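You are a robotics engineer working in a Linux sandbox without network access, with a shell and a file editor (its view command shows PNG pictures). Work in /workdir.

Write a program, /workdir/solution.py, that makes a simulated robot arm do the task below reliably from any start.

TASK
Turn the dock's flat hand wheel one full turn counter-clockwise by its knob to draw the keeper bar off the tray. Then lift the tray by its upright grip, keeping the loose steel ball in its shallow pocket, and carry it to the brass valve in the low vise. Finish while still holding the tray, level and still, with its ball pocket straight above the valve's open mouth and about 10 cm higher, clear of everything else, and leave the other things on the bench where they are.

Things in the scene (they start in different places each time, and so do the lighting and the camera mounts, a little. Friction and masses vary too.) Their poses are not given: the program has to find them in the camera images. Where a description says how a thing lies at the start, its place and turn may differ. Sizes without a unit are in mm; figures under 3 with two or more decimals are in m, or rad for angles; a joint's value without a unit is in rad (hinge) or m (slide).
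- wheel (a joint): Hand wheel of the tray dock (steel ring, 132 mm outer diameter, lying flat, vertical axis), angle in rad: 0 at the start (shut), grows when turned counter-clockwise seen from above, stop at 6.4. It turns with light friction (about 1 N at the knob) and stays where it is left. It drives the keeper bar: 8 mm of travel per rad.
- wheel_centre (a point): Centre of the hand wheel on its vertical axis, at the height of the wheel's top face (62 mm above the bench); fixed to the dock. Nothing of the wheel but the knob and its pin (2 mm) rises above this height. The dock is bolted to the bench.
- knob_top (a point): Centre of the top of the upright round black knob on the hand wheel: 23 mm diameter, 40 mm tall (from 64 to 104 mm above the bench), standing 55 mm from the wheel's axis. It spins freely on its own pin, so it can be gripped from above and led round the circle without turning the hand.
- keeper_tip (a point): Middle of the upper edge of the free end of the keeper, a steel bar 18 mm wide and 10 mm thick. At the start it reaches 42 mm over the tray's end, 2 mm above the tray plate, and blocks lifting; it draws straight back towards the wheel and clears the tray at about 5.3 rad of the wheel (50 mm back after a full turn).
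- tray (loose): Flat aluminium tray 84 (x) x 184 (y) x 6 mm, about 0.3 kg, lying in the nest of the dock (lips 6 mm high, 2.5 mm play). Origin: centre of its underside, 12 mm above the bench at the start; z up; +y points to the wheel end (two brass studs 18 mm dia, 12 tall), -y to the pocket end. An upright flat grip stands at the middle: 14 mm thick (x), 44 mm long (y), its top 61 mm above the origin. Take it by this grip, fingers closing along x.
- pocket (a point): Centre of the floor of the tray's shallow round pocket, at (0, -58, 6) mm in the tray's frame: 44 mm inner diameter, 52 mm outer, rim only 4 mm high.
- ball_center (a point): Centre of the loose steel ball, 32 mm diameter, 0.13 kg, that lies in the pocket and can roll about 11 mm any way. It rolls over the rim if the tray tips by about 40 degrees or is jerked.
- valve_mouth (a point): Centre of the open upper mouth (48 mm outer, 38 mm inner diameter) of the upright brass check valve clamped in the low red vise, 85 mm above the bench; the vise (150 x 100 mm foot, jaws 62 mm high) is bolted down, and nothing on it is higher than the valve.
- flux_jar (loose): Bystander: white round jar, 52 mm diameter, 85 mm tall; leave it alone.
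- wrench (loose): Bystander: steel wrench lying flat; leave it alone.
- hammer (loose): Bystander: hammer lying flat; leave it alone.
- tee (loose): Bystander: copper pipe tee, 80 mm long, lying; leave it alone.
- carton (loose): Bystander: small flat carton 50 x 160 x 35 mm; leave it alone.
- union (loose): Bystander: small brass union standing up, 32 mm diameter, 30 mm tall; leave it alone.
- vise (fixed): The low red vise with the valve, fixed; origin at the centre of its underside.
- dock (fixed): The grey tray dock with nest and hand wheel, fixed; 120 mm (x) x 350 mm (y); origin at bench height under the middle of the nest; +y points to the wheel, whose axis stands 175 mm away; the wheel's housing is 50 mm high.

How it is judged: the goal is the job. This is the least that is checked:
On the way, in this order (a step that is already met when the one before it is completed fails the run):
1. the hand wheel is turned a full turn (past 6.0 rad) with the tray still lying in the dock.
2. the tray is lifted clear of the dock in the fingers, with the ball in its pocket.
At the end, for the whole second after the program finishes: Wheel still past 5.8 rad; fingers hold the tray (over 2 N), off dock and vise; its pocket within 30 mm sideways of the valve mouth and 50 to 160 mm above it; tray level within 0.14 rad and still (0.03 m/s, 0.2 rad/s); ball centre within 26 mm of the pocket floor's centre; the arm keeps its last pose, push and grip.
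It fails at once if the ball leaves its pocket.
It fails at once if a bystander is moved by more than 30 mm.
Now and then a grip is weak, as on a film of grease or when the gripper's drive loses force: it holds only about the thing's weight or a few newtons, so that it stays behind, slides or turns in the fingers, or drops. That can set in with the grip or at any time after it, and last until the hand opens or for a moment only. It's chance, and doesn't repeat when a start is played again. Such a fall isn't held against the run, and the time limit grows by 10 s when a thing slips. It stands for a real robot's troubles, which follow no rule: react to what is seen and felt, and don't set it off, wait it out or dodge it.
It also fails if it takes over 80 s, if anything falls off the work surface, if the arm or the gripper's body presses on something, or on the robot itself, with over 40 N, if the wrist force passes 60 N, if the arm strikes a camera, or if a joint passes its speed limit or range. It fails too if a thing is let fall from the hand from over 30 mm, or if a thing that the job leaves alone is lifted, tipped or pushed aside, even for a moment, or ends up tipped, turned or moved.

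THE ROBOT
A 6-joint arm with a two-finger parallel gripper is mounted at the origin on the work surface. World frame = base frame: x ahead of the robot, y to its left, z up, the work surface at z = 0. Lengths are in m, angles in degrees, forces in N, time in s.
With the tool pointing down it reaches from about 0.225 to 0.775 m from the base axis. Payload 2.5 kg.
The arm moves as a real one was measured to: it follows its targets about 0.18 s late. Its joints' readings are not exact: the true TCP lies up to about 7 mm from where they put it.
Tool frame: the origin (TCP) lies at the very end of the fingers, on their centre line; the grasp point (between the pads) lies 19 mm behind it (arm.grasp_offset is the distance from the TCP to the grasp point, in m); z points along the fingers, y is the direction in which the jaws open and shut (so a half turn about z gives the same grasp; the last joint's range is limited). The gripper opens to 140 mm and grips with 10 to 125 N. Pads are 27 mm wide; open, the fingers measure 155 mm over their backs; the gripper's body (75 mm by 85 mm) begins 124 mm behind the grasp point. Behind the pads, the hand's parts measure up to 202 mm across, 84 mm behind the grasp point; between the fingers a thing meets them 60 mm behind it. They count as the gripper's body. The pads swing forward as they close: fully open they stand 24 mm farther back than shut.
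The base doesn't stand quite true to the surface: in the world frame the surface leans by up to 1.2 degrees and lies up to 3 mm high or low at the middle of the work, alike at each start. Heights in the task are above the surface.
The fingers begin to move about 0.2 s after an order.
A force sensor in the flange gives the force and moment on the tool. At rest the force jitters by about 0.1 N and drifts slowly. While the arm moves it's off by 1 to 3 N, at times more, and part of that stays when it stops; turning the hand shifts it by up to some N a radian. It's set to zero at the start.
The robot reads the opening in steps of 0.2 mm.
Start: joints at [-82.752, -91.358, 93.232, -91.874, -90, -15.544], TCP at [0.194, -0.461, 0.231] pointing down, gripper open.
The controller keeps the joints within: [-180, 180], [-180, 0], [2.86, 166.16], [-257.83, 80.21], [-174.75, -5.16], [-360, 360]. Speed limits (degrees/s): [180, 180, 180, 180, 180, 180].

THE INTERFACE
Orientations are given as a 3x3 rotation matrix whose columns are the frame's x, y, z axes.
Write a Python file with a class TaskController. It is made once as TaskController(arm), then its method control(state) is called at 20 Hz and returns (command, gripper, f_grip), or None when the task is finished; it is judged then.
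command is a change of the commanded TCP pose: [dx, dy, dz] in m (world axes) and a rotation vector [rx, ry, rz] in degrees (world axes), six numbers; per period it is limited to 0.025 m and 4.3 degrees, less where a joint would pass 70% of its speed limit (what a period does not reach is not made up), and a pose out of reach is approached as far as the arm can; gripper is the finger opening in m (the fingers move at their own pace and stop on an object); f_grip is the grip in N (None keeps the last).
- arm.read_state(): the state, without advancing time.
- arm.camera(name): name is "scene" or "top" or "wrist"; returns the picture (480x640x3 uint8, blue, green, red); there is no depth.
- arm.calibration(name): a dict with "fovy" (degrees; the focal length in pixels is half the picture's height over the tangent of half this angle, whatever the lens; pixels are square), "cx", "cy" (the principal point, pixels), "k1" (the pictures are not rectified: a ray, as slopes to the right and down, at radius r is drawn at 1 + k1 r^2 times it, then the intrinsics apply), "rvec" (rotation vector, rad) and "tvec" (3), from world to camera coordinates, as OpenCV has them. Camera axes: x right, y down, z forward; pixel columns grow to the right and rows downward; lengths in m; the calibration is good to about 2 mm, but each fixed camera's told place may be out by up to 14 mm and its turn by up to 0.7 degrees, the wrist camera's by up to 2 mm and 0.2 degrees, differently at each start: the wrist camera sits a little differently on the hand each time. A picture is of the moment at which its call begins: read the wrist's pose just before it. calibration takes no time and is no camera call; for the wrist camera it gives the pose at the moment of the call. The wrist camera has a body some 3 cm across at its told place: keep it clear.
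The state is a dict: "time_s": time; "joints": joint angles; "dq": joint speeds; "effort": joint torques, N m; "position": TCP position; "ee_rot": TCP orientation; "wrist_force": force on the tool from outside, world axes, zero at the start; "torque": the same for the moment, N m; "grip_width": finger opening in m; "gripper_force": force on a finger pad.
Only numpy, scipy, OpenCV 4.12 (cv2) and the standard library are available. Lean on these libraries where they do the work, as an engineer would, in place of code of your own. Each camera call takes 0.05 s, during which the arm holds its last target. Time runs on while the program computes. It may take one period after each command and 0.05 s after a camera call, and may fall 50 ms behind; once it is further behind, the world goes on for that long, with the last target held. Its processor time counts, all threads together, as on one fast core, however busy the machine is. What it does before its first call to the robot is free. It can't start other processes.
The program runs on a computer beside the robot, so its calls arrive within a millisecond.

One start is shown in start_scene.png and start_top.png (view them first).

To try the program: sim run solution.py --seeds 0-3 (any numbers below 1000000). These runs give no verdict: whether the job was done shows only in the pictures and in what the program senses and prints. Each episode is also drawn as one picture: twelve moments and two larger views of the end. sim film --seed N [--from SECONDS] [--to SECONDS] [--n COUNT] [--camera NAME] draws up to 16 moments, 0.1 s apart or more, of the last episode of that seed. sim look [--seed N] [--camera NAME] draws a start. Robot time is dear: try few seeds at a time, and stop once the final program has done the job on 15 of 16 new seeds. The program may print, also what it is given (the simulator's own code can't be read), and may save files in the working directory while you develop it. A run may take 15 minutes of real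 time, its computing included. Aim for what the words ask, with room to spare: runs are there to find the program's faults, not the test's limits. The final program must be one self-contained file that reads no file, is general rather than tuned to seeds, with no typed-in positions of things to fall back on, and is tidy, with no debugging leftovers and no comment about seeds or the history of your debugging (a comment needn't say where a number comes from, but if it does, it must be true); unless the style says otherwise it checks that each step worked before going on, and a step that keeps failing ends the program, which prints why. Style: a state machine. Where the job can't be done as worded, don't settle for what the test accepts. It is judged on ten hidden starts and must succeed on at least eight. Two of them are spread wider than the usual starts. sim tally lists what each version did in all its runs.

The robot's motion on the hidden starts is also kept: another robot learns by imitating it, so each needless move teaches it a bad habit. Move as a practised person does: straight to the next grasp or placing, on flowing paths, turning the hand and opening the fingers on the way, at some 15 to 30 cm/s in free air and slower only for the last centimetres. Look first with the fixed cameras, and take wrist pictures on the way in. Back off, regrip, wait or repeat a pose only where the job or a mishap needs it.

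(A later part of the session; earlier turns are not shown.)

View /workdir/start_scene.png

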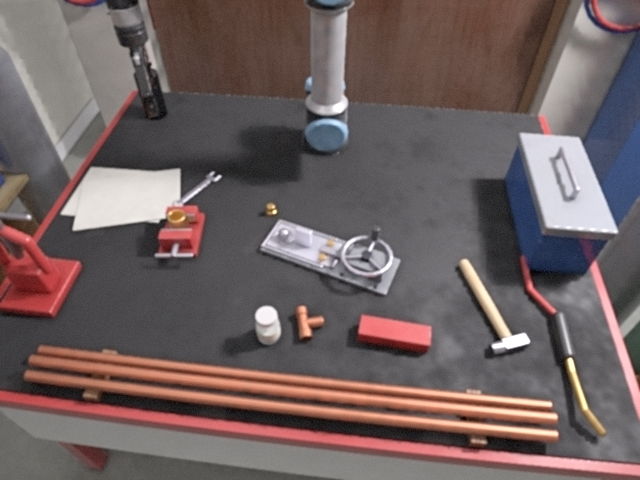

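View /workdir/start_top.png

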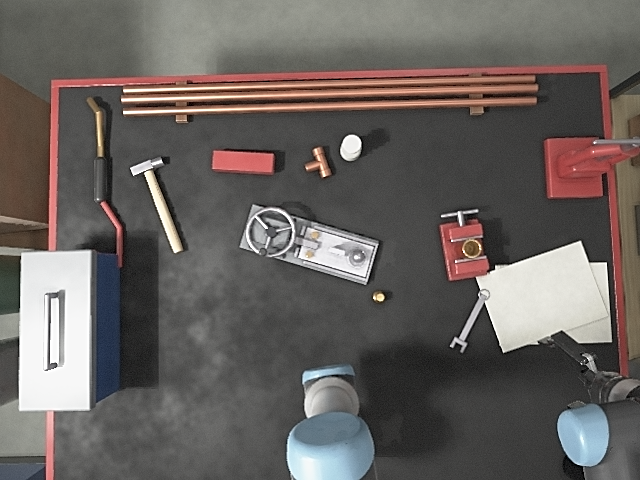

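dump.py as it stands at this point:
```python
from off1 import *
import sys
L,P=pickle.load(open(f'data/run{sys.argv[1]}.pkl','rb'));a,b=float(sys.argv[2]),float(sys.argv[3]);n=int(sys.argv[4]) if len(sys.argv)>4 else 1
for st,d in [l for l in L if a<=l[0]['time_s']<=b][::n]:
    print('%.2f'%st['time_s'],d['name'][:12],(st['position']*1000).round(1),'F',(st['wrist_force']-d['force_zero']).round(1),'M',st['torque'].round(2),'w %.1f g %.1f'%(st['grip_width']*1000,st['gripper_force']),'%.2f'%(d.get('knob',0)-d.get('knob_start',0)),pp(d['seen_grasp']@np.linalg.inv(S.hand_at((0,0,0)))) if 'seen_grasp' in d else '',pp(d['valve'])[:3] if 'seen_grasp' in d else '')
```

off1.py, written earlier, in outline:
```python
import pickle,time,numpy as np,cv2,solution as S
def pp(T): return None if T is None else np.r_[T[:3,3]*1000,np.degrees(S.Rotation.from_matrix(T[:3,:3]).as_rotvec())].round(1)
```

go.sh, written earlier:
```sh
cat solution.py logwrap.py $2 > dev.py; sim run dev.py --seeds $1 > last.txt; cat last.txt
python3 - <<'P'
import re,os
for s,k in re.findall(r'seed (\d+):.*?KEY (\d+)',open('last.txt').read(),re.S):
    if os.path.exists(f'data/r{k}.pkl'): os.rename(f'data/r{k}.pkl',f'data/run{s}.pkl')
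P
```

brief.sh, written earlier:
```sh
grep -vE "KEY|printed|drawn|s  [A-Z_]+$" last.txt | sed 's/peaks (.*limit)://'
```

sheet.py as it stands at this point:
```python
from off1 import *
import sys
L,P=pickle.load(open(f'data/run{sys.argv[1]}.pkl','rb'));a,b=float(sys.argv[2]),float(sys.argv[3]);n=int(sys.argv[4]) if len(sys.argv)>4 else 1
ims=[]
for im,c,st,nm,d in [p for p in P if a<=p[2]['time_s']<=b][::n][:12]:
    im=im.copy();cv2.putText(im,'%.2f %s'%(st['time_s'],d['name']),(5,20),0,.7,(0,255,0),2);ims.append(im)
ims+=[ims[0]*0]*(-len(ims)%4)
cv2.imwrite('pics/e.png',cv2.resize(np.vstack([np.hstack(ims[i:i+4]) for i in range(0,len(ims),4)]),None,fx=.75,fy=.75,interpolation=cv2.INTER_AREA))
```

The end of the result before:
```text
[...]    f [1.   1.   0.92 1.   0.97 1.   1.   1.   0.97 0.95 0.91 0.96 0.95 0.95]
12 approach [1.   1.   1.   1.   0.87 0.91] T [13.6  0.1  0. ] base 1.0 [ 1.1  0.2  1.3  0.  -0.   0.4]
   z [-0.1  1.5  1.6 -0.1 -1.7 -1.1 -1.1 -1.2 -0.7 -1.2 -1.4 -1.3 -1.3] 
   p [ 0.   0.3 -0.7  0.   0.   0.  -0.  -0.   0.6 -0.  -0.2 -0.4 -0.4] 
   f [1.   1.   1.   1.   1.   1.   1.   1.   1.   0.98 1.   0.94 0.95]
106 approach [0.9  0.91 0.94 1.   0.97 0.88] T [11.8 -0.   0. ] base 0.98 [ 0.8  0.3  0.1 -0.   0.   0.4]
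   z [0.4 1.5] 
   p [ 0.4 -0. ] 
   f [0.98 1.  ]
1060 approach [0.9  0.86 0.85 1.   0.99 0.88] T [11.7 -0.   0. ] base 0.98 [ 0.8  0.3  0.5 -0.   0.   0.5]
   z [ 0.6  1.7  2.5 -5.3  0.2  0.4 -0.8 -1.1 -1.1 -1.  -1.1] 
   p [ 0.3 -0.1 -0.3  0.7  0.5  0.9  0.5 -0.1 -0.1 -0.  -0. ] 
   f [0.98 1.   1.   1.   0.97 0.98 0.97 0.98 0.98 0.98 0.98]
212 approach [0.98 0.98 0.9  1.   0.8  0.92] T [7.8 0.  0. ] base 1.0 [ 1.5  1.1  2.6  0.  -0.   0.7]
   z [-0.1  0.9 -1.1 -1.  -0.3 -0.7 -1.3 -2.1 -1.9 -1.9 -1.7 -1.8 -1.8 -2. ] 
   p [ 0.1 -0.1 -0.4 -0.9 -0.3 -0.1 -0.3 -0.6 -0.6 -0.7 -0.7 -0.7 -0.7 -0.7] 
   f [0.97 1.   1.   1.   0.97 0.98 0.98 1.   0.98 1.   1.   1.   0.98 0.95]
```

```bash
cd /workdir; cat > tamper.py <<'E'

def _tamper(s,r,st):
    if r is None: return r
    c,w,f=r;s.n=getattr(s,'n',Counter());s.n[s.name]+=1;n=s.n['CARRY']+s.n['PUT_BACK'];first=s.tries[State.GRIP_TRAY]==1
    if s.key=='471447':
        TRAY_GRASP[1]=.012 if s.tries[State.RELEASE_TRAY]+s.tries[State.FIND_TRAY]==0 else -.009
        if first and s.name in('CARRY','PUT_BACK','HOLD') and n>20: w=.0138
    if s.key=='076529' and first and s.name=='CARRY' and 14<n<24: w=.018
    return c,w,f
TaskController.tamper=_tamper
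E
bash go.sh 3,5,212 tamper.py >/dev/null; bash brief.sh
```

```text
seed 3: ran (19.37 s, 0.07 s of it while the program computed)
   {'wrist_N': 16.09, 'joint_speed': 0.31}
      8.38 s  the wheel has turned 6.30 rad
     11.97 s  the grip has lost its force
     11.97 s  the tray slipped by 26 mm and 2 degrees
     12.38 s  the tray has dropped
     18.02 s  done: pocket 101 mm above the valve, 0 mm aside, tilt 0.0 degrees
seed 5: ran (22.32 s, 0.07 s of it while the program computed)
   {'wrist_N': 12.23, 'joint_speed': 0.38}
      8.77 s  the wheel has turned 6.29 rad
     12.97 s  the tray slipped by 8 mm and 12 degrees
     13.27 s  the grip has lost its force
     20.97 s  done: pocket 99 mm above the valve, 0 mm aside, tilt 0.6 degrees
seed 212: ran (18.17 s, 0.07 s of it while the program computed)
   {'wrist_N': 30.12, 'joint_speed': 0.4}
      8.78 s  the wheel has turned 6.27 rad
     11.88 s  the tray slipped by 17 mm and 1 degrees
     11.97 s  the tray does not stay put in the fingers
     16.82 s  done: pocket 101 mm above the valve, 0 mm aside, tilt 0.1 degrees
3 run
```

```bash
cd /workdir; python3 dump.py 212 11.1 12.3; python3 - <<'E'
from off1 import *
L,P=pickle.load(open('data/run212.pkl','rb'))
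for st,d in sorted(L,key=lambda l:-np.linalg.norm(l[0]['wrist_force']))[:5]: print(round(st['time_s'],2),d['name'],st['wrist_force'].round(1),st['grip_width'])
E
```

```text
11.12 GRIP_TRAY [455.1  27.3  28.3] F [-0.2  0.7 -0. ] M [ 0.01  0.01 -0.02] w 16.2 g 0.0 6.27  
11.18 CARRY [455.3  27.2  28.4] F [-1.2  0.7  1.2] M [ 0.09  0.14 -0.04] w 13.8 g 11.9 6.27 [ -1.9 -10.2  17.7  -0.   -0.   -0.1] [ 573.5 -190.    85. ]
11.28 CARRY [455.3  27.2  28.4] F [-0.9  0.6  1.9] M [ 0.04 -0.   -0.03] w 13.1 g 47.6 6.27 [ -1.9 -10.2  17.7  -0.   -0.   -0.1] [ 573.5 -190.    85. ]
11.32 CARRY [455.3  27.3  28.4] F [-0.6  0.4  1.4] M [ 0.03 -0.03 -0.02] w 13.1 g 47.6 6.27 [ -1.9 -10.2  17.7  -0.   -0.   -0.1] [ 573.5 -190.    85. ]
11.38 CARRY [455.3  27.2  28.4] F [-0.1  0.5 -0.3] M [-0.02 -0.28 -0.01] w 13.1 g 47.5 6.27 [ -2.  -10.1  18.1   0.1  -0.   -0. ] [ 573.5 -190.    85. ]
11.47 CARRY [455.2  27.3  28.6] F [ 0.7  0.1 -1.6] M [-0.02 -0.24 -0.02] w 13.8 g 12.1 6.27 [ -2.  -10.1  18.1   0.1  -0.   -0. ] [ 573.5 -190.    85. ]
11.53 CARRY [455.1  27.3  29. ] F [ 0.1  0.1 -1.6] M [-0.04 -0.34 -0.04] w 13.8 g 11.4 6.27 [ -2.  -10.1  18.1   0.1  -0.   -0. ] [ 573.5 -190.    85. ]
11.57 CARRY [455.2  27.3  29.8] F [ 0.5 -0.3 -1.7] M [-0.03 -0.35 -0.01] w 13.8 g 11.1 6.27 [ -2.  -10.1  18.1   0.1  -0.   -0. ] [ 573.5 -190.    85. ]
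11.62 CARRY [455.1  27.3  31.1] F [ 0.3 -0.3 -2.3] M [-0.03 -0.37 -0.03] w 13.8 g 10.7 6.27 [ -1.9 -10.1  20.1   0.1  -0.   -0.1] [ 573.5 -190.    85. ]
11.72 CARRY [455.2  27.2  35.5] F [-1.1  0.3 -1.7] M [ 0.01 -0.01 -0.02] w 13.8 g 9.5 6.27 [ -1.9 -10.1  20.1   0.1  -0.   -0.1] [ 573.5 -190.    85. ]
11.78 CARRY [455.1  27.2  38.2] F [-0.6  0.3 -2.1] M [-0.01 -0.21 -0.03] w 13.8 g 8.7 6.27 [ -1.9 -10.1  20.1   0.1  -0.   -0.1] [ 573.5 -190.    85. ]
11.82 CARRY [455.1  27.2  41.9] F [-1.5  0.2 -0.9] M [ 0.03 -0.03 -0.03] w 13.8 g 7.9 6.27 [ -1.9 -10.1  20.1   0.1  -0.   -0.1] [ 573.5 -190.    85. ]
11.88 CARRY [455.2  27.1  46.5] F [-1.3  0.6 -2.8] M [ 0.03  0.04 -0.02] w 13.6 g 9.6 6.27 [-1.8 -9.6 34.3 -0.9 -0.  -0.2] [ 573.5 -190.    85. ]
11.97 RELEASE_TRAY [455.7  26.6  58.4] F [-2.8  0.5 -0.3] M [ 0.1   0.77 -0.04] w 13.4 g 11.0 6.27 [-1.7 -9.9 47.  -0.9 -0.  -0.1] [ 573.5 -190.    85. ]
12.07 RELEASE_TRAY [455.7  26.7  57.3] F [-3.8  0.7  0.9] M [ 0.18  1.19 -0.07] w 13.4 g 11.9 6.27 [-1.7 -9.9 47.  -0.9 -0.  -0.1] [ 573.5 -190.    85. ]
12.12 RELEASE_TRAY [455.4  26.8  53.8] F [-1.4 -0.2  0.1] M [ 0.07  0.35 -0.06] w 13.4 g 12.8 6.27 [-1.7 -9.9 47.  -0.9 -0.  -0.1] [ 573.5 -190.    85. ]
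12.18 RELEASE_TRAY [455.4  26.9  51.4] F [-0.5  0.1  0.9] M [ 0.01  0.03 -0.06] w 13.4 g 13.5 6.27 [-1.7 -9.9 47.  -0.9 -0.  -0.1] [ 573.5 -190.    85. ]
12.22 RELEASE_TRAY [455.4  26.9  49.8] F [0.5 0.3 0.8] M [-0.02 -0.2  -0.06] w 13.4 g 14.0 6.27 [-1.7 -9.9 47.  -0.9 -0.  -0.1] [ 573.5 -190.    85. ]
12.28 RELEASE_TRAY [455.3  26.9  48.7] F [-0.6  0.6 -0.7] M [ 0.03  0.01 -0.03] w 23.3 g 0.0 6.27 [-1.7 -9.9 47.  -0.9 -0.  -0.1] [ 573.5 -190.    85. ]
13.32 GRIP_TRAY [-20.5   1.4  22. ] 0.019516
13.57 GRIP_TRAY [-21.    0.8  21.4] 0.015252
13.53 GRIP_TRAY [-21.1   0.9  21.2] 0.016564
13.38 GRIP_TRAY [-20.2   0.7  21.9] 0.019024
13.43 GRIP_TRAY [-20.8   1.   21.3] 0.018368
```

```bash
cd /workdir; awk 'length>120' solution.py; md5sum solution.py; sim run solution.py --seeds 300-307 > last.txt; cp last.txt final1.txt; bash brief.sh
```

```text
54360f1eae4d6f2c33ccf534490e2320  solution.py
seed 300: ran (15.9 s, 0.1 s of it while the program computed)
   {'wrist_N': 11.99, 'joint_speed': 0.41}
      8.55 s  the wheel has turned 6.28 rad
     14.55 s  done: pocket 100 mm above the valve, 1 mm aside, tilt 0.4 degrees
seed 301: ran (15.59 s, 0.09 s of it while the program computed)
   {'wrist_N': 26.26, 'joint_speed': 0.3}
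      8.79 s  the wheel has turned 6.29 rad
     14.24 s  done: pocket 100 mm above the valve, 0 mm aside, tilt 0.1 degrees
seed 302: ran (15.67 s, 0.07 s of it while the program computed)
   {'wrist_N': 11.95, 'joint_speed': 0.34}
      8.62 s  the wheel has turned 6.27 rad
     14.32 s  done: pocket 99 mm above the valve, 3 mm aside, tilt 1.8 degrees
seed 303: ran (15.79 s, 0.09 s of it while the program computed)
   {'wrist_N': 12.19, 'joint_speed': 0.41}
      8.59 s  the wheel has turned 6.30 rad
     14.44 s  done: pocket 100 mm above the valve, 1 mm aside, tilt 0.3 degrees
seed 304: ran (15.52 s, 0.07 s of it while the program computed)
   {'wrist_N': 22.54, 'joint_speed': 0.28}
      8.53 s  the wheel has turned 6.32 rad
     14.18 s  done: pocket 100 mm above the valve, 0 mm aside, tilt 0.6 degrees
seed 305: ran (15.62 s, 0.07 s of it while the program computed)
   {'wrist_N': 28.89, 'joint_speed': 0.37}
      8.57 s  the wheel has turned 6.27 rad
     14.27 s  done: pocket 100 mm above the valve, 0 mm aside, tilt 0.5 degrees
seed 306: ran (15.81 s, 0.06 s of it while the program computed)
   {'wrist_N': 11.55, 'joint_speed': 0.33}
      8.81 s  the wheel has turned 6.27 rad
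     14.46 s  done: pocket 102 mm above the valve, 1 mm aside, tilt 0.6 degrees
seed 307: ran (15.47 s, 0.07 s of it while the program computed)
   {'wrist_N': 10.43, 'joint_speed': 0.34}
      8.72 s  the wheel has turned 6.29 rad
     14.12 s  done: pocket 101 mm above the valve, 1 mm aside, tilt 0.5 degrees
8 run
```

```bash
cd /workdir; sim run solution.py --seeds 308-315 > last.txt; cp last.txt final2.txt; bash brief.sh; python3 - <<'E'
import re,cv2,numpy as np
fs=re.findall(r'picture: (\S+)',open('final1.txt').read()+open('final2.txt').read())
ims=[]
for f in fs:
    im=cv2.resize(cv2.imread(f)[675:],None,fx=.55,fy=.55,interpolation=cv2.INTER_AREA);cv2.putText(im,f[-7:-4],(5,240),0,.7,(0,255,0),2);ims.append(im)
ims+=[ims[0]*0]*2
cv2.imwrite('pics/e.png',np.vstack([np.hstack(ims[i:i+3]) for i in range(0,18,3)]))
E
md5sum solution.py; sim tally solution.py | tail -8; grep -nE "seed|open\(|pickle|global" solution.py; sed -n 1,400p solution.py | grep -n "def " | wc -l
```

View /workdir/pics/e.png

```text
seed 308: ran (16.07 s, 0.07 s of it while the program computed)
   {'wrist_N': 22.92, 'joint_speed': 0.39}
      8.92 s  the wheel has turned 6.27 rad
     14.72 s  done: pocket 102 mm above the valve, 0 mm aside, tilt 0.3 degrees
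seed 309: ran (15.77 s, 0.07 s of it while the program computed)
   {'wrist_N': 17.55, 'joint_speed': 0.36}
      8.78 s  the wheel has turned 6.26 rad
     14.43 s  done: pocket 100 mm above the valve, 0 mm aside, tilt 0.2 degrees
seed 310: ran (16.67 s, 0.07 s of it while the program computed)
   {'wrist_N': 23.85, 'joint_speed': 0.35}
      9.03 s  the wheel has turned 6.27 rad
     15.32 s  done: pocket 100 mm above the valve, 0 mm aside, tilt 0.2 degrees
seed 311: ran (14.92 s, 0.07 s of it while the program computed)
   {'wrist_N': 20.38, 'joint_speed': 0.33}
      8.47 s  the wheel has turned 6.27 rad
     13.57 s  done: pocket 100 mm above the valve, 1 mm aside, tilt 0.5 degrees
seed 312: ran (15.97 s, 0.07 s of it while the program computed)
   {'wrist_N': 12.87, 'joint_speed': 0.41}
      8.62 s  the wheel has turned 6.28 rad
     14.62 s  done: pocket 99 mm above the valve, 0 mm aside, tilt 0.2 degrees
seed 313: ran (16.02 s, 0.07 s of it while the program computed)
   {'wrist_N': 27.9, 'joint_speed': 0.38}
      8.82 s  the wheel has turned 6.27 rad
     14.67 s  done: pocket 100 mm above the valve, 1 mm aside, tilt 0.5 degrees
seed 314: ran (17.17 s, 0.07 s of it while the program computed)
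   {'wrist_N': 19.9, 'joint_speed': 0.31}
      9.17 s  the wheel has turned 6.27 rad
     14.92 s  the tray is not at rest, level, over the valve
     15.82 s  done: pocket 99 mm above the valve, 0 mm aside, tilt 0.1 degrees
seed 315: ran (15.47 s, 0.07 s of it while the program computed)
   {'wrist_N': 13.97, 'joint_speed': 0.33}
      8.57 s  the wheel has turned 6.30 rad
     14.12 s  done: pocket 100 mm above the valve, 1 mm aside, tilt 0.3 degrees
8 run
54360f1eae4d6f2c33ccf534490e2320  solution.py
version 10, dev.py: 3 runs, on seeds 5-7; peak wrist force 18 N, highest fall 2 mm, largest shift of a thing to be left alone 0 mm
version 11, solution.py: 8 runs, on seeds 100-107; peak wrist force 21 N, highest fall 1 mm, largest shift of a thing to be left alone 0 mm
version 12, dev.py: 1 runs, on seeds 106; peak wrist force 12 N, highest fall 0 mm, largest shift of a thing to be left alone 0 mm
version 13, dev.py: 1 runs, on seeds 106; peak wrist force 13 N, highest fall 0 mm, largest shift of a thing to be left alone 0 mm
version 14, solution.py: 16 runs, on seeds 200-215; peak wrist force 29 N, highest fall 0 mm, largest shift of a thing to be left alone 0 mm
version 15, dev.py: 1 runs, on seeds 212; peak wrist force 24 N, highest fall 0 mm, largest shift of a thing to be left alone 0 mm
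version 16, dev.py: 3 runs, on seeds 3,5,212; peak wrist force 30 N, highest fall 57 mm, largest shift of a thing to be left alone 0 mm
version 17, solution.py as it stands: 16 runs, on seeds 300-315; peak wrist force 29 N, highest fall 1 mm, largest shift of a thing to be left alone 0 mm
39
```

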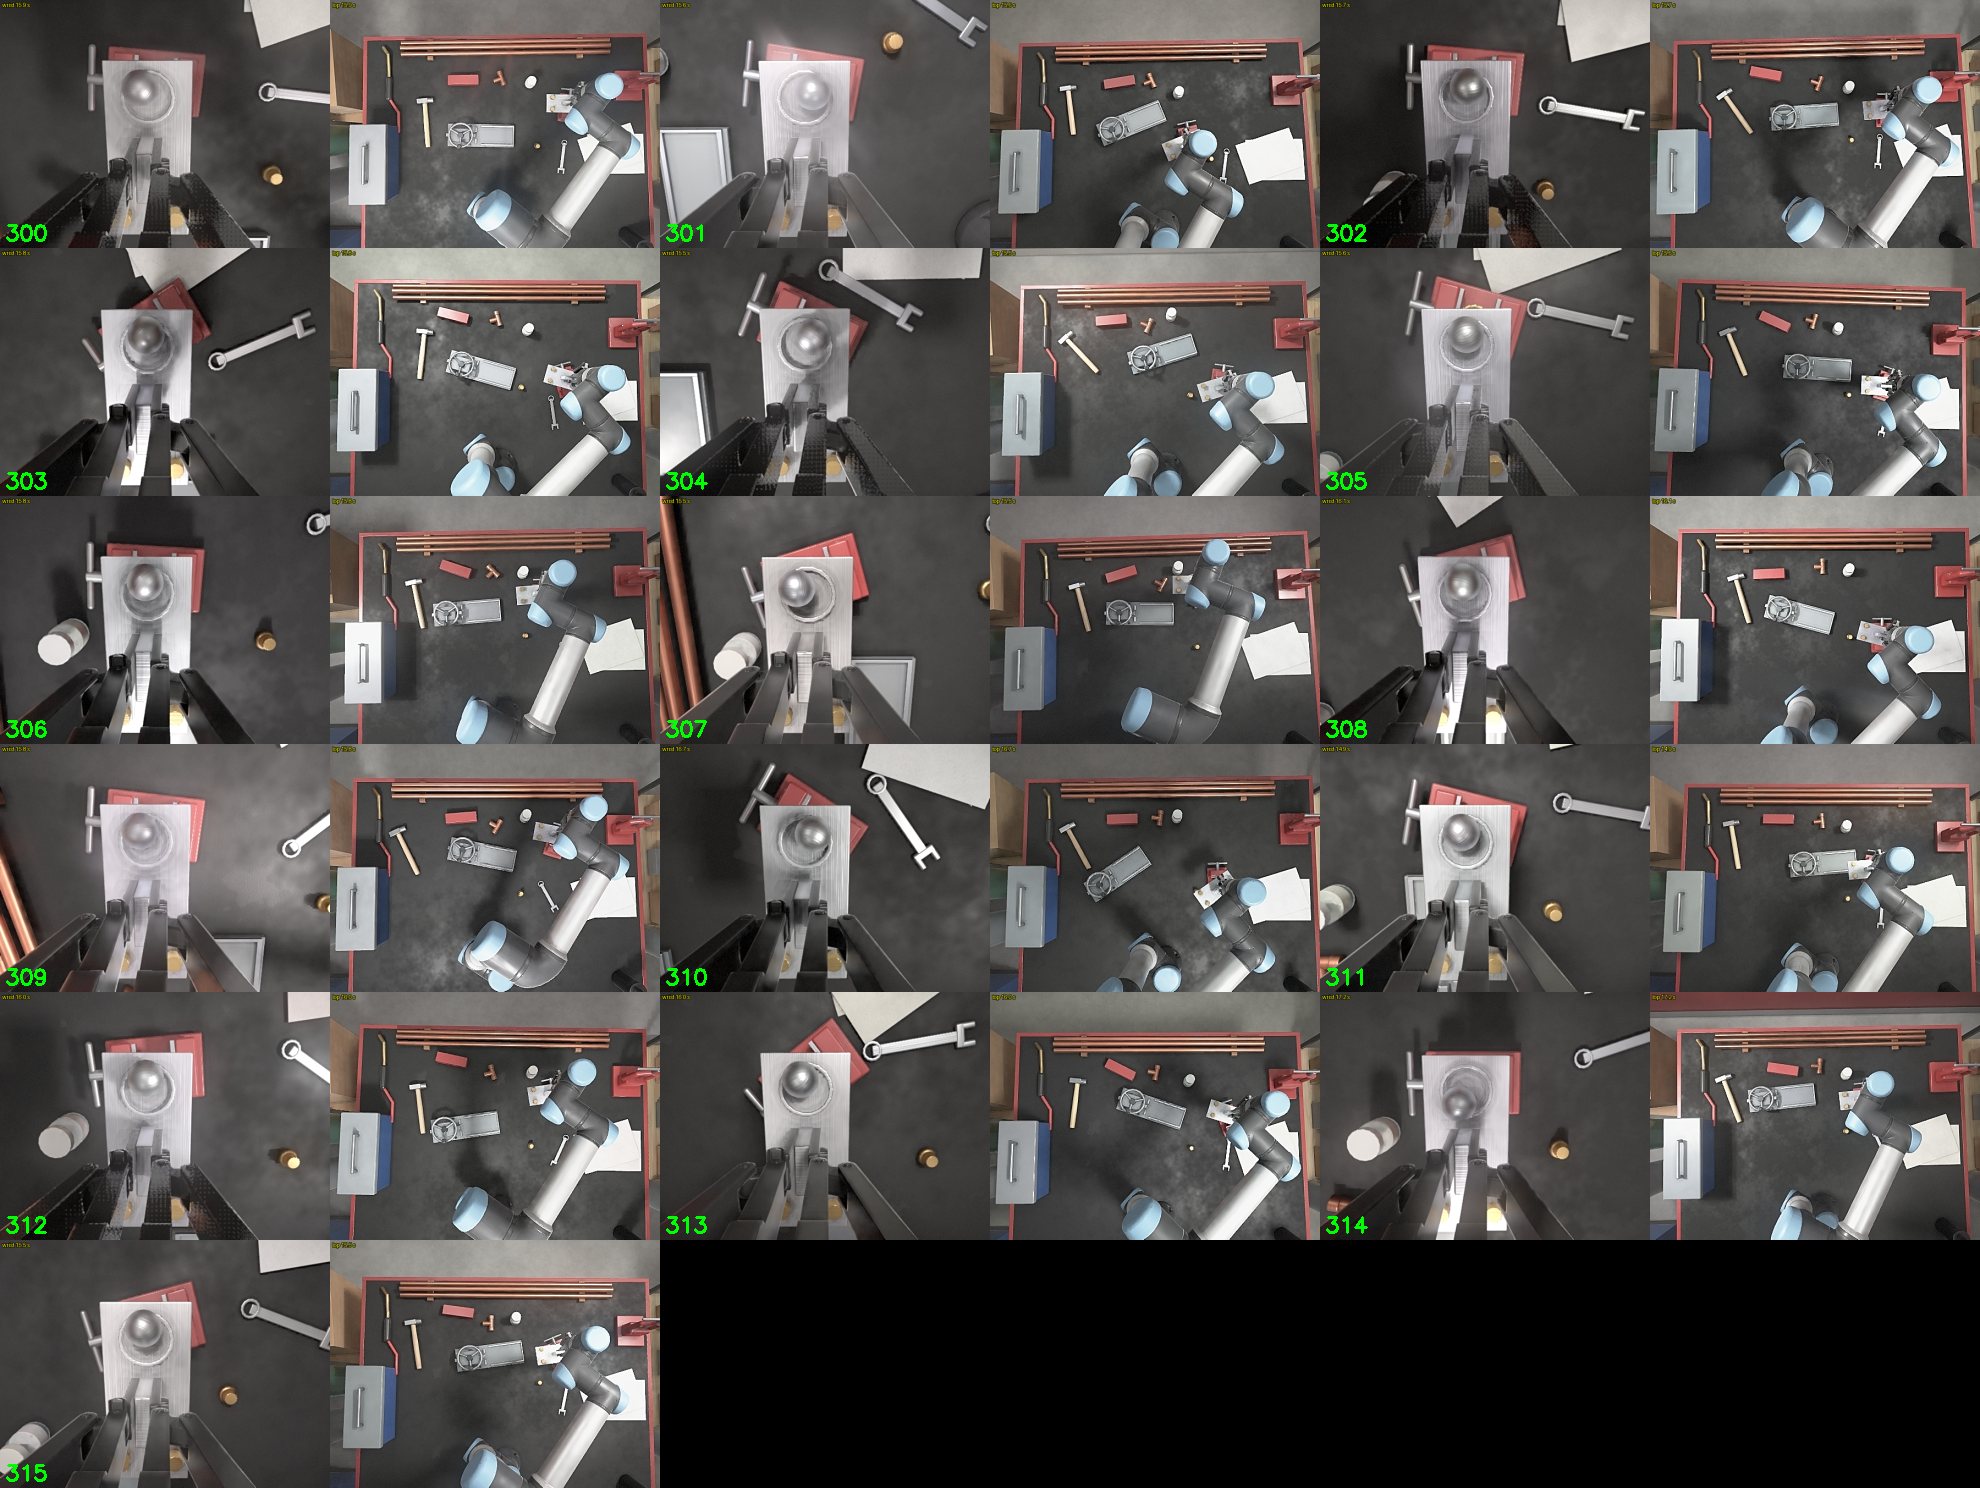

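```bash
cd /workdir; sim tally | head -10; sim film --seed 305 --from 12.0 --to 14.2 --n 8 --camera wrist; sim film --seed 314 --from 11.6 --to 16 --n 8 --camera wrist; python3 -c "
import cv2,glob,numpy as np
g=lambda p:cv2.imread(sorted(glob.glob(p))[-1])
cv2.imwrite('pics/e.png',np.vstack([g('pics/part_*_305.png'),g('pics/part_*_314.png'),np.hstack([g('pics/film_*_%d.png'%s)[675:,:600] for s in (305,314)])]))"; mkdir -p dev; mv off*.py soldbg.py dev.py tamper.py logwrap.py go.sh brief.sh dump.py sheet.py stats.py common.py coarse.py explore.py grab.py *.txt data dev/; rm -rf __pycache__; ls
```

View /workdir/pics/e.png

```text
versions 1-5: 22 runs
version 6, dev.py: 4 runs, on seeds 1-4; peak wrist force 27 N, highest fall 91 mm, largest shift of a thing to be left alone 0 mm
version 7, dev.py: 8 runs, on seeds 5-12; peak wrist force 25 N, highest fall 0 mm, largest shift of a thing to be left alone 0 mm
version 8, dev.py: 4 runs, on seeds 5-8; peak wrist force 18 N, highest fall 113 mm, largest shift of a thing to be left alone 5 mm
version 9, dev.py: 4 runs, on seeds 5-8; peak wrist force 18 N, highest fall 2 mm, largest shift of a thing to be left alone 0 mm
version 10, dev.py: 3 runs, on seeds 5-7; peak wrist force 18 N, highest fall 2 mm, largest shift of a thing to be left alone 0 mm
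version 11, solution.py: 8 runs, on seeds 100-107; peak wrist force 21 N, highest fall 1 mm, largest shift of a thing to be left alone 0 mm
version 12, dev.py: 1 runs, on seeds 106; peak wrist force 12 N, highest fall 0 mm, largest shift of a thing to be left alone 0 mm
version 13, dev.py: 1 runs, on seeds 106; peak wrist force 13 N, highest fall 0 mm, largest shift of a thing to be left alone 0 mm
version 14, solution.py: 16 runs, on seeds 200-215; peak wrist force 29 N, highest fall 0 mm, largest shift of a thing to be left alone 0 mm
picture: /workdir/pics/part_3_305.png
picture: /workdir/pics/part_4_314.png
dev
pics
solution.py
start_scene.png
start_top.png
```

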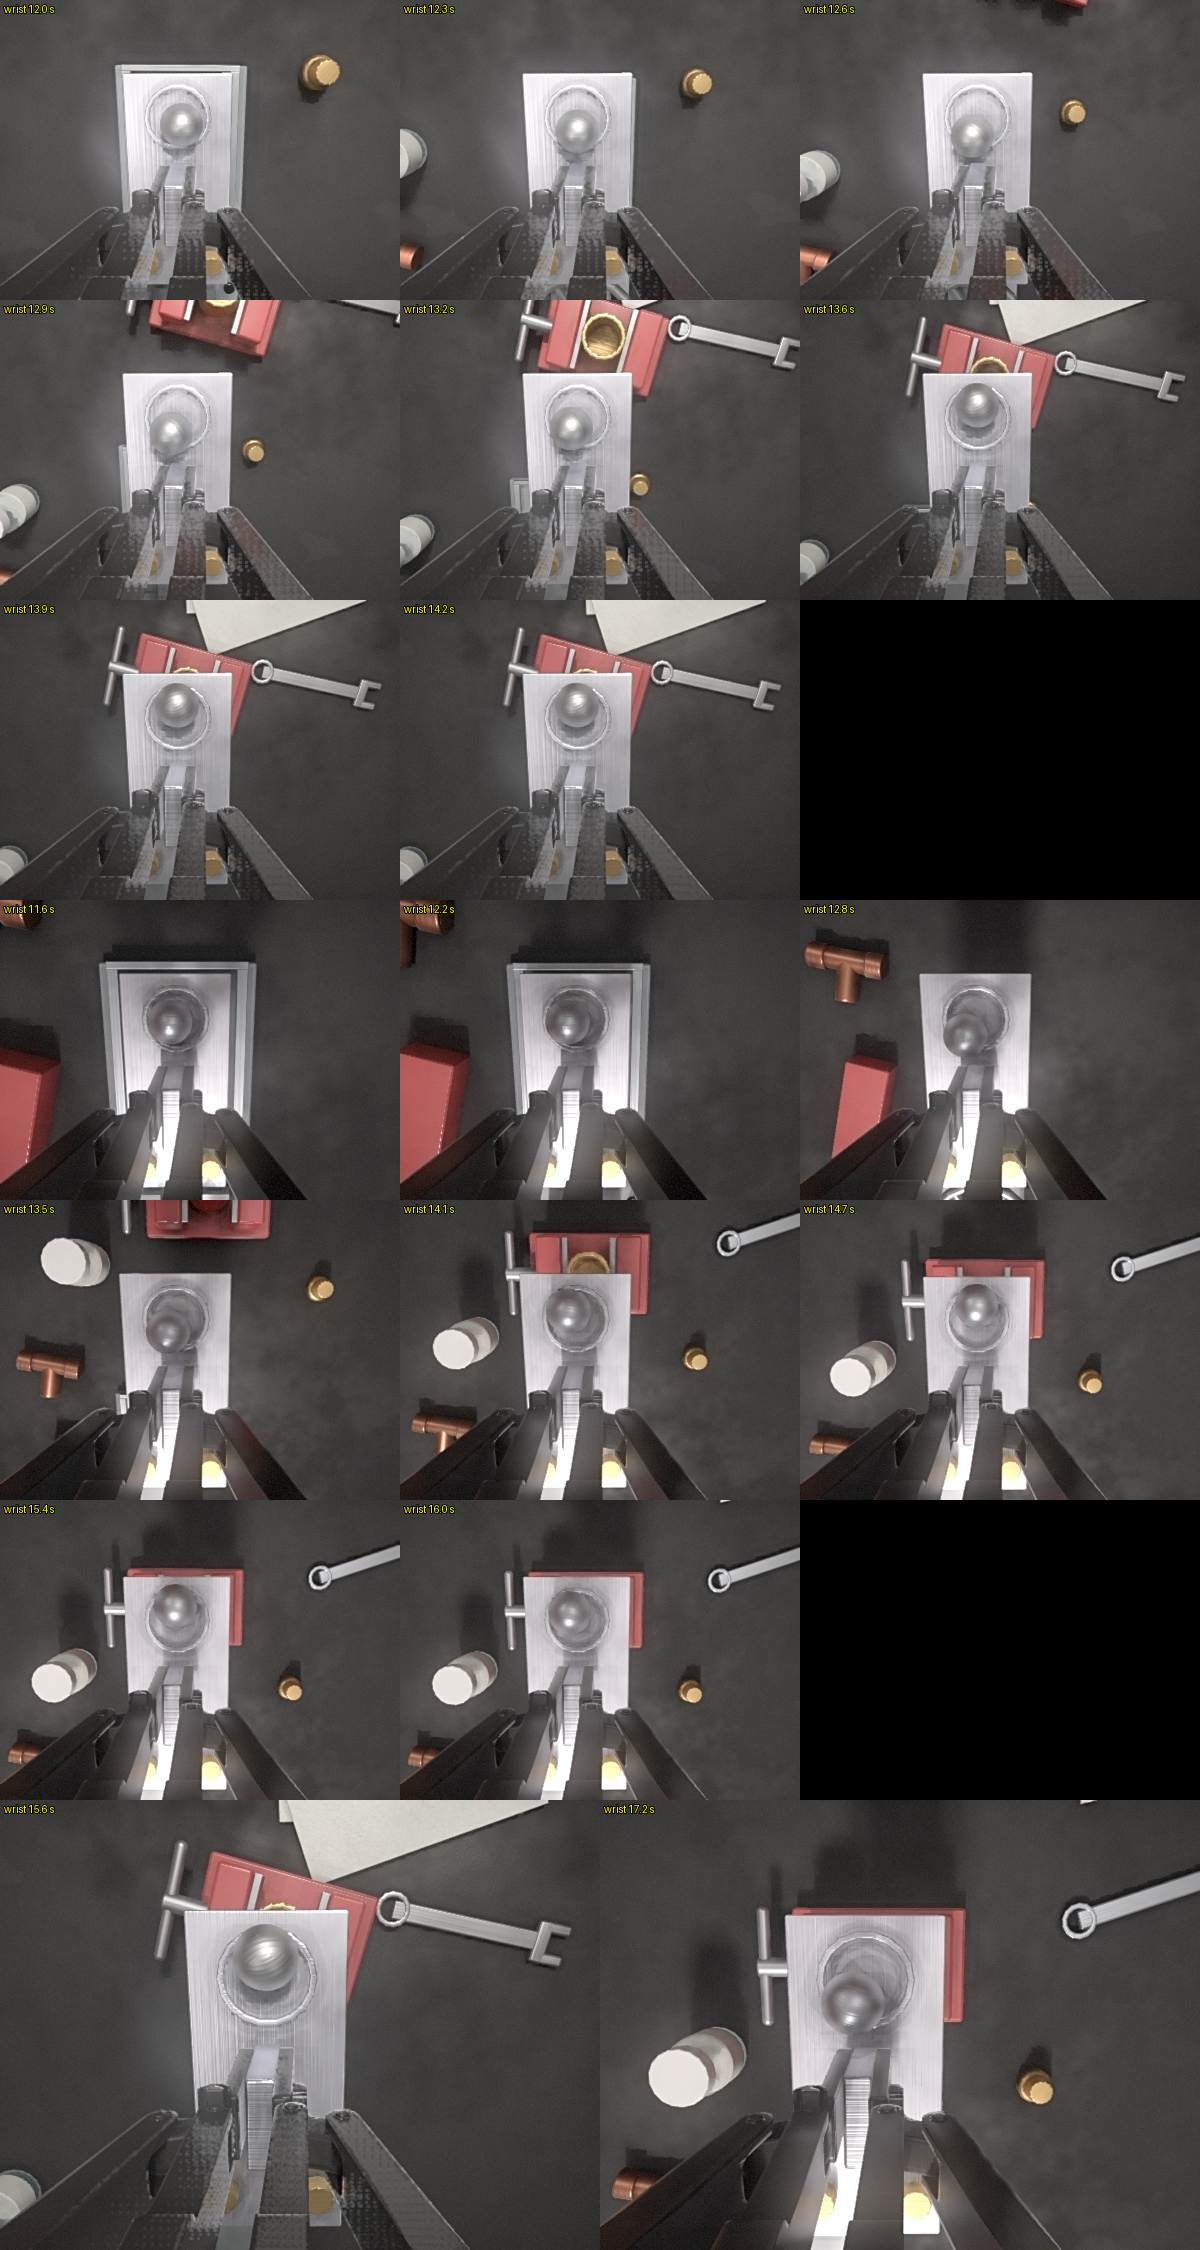

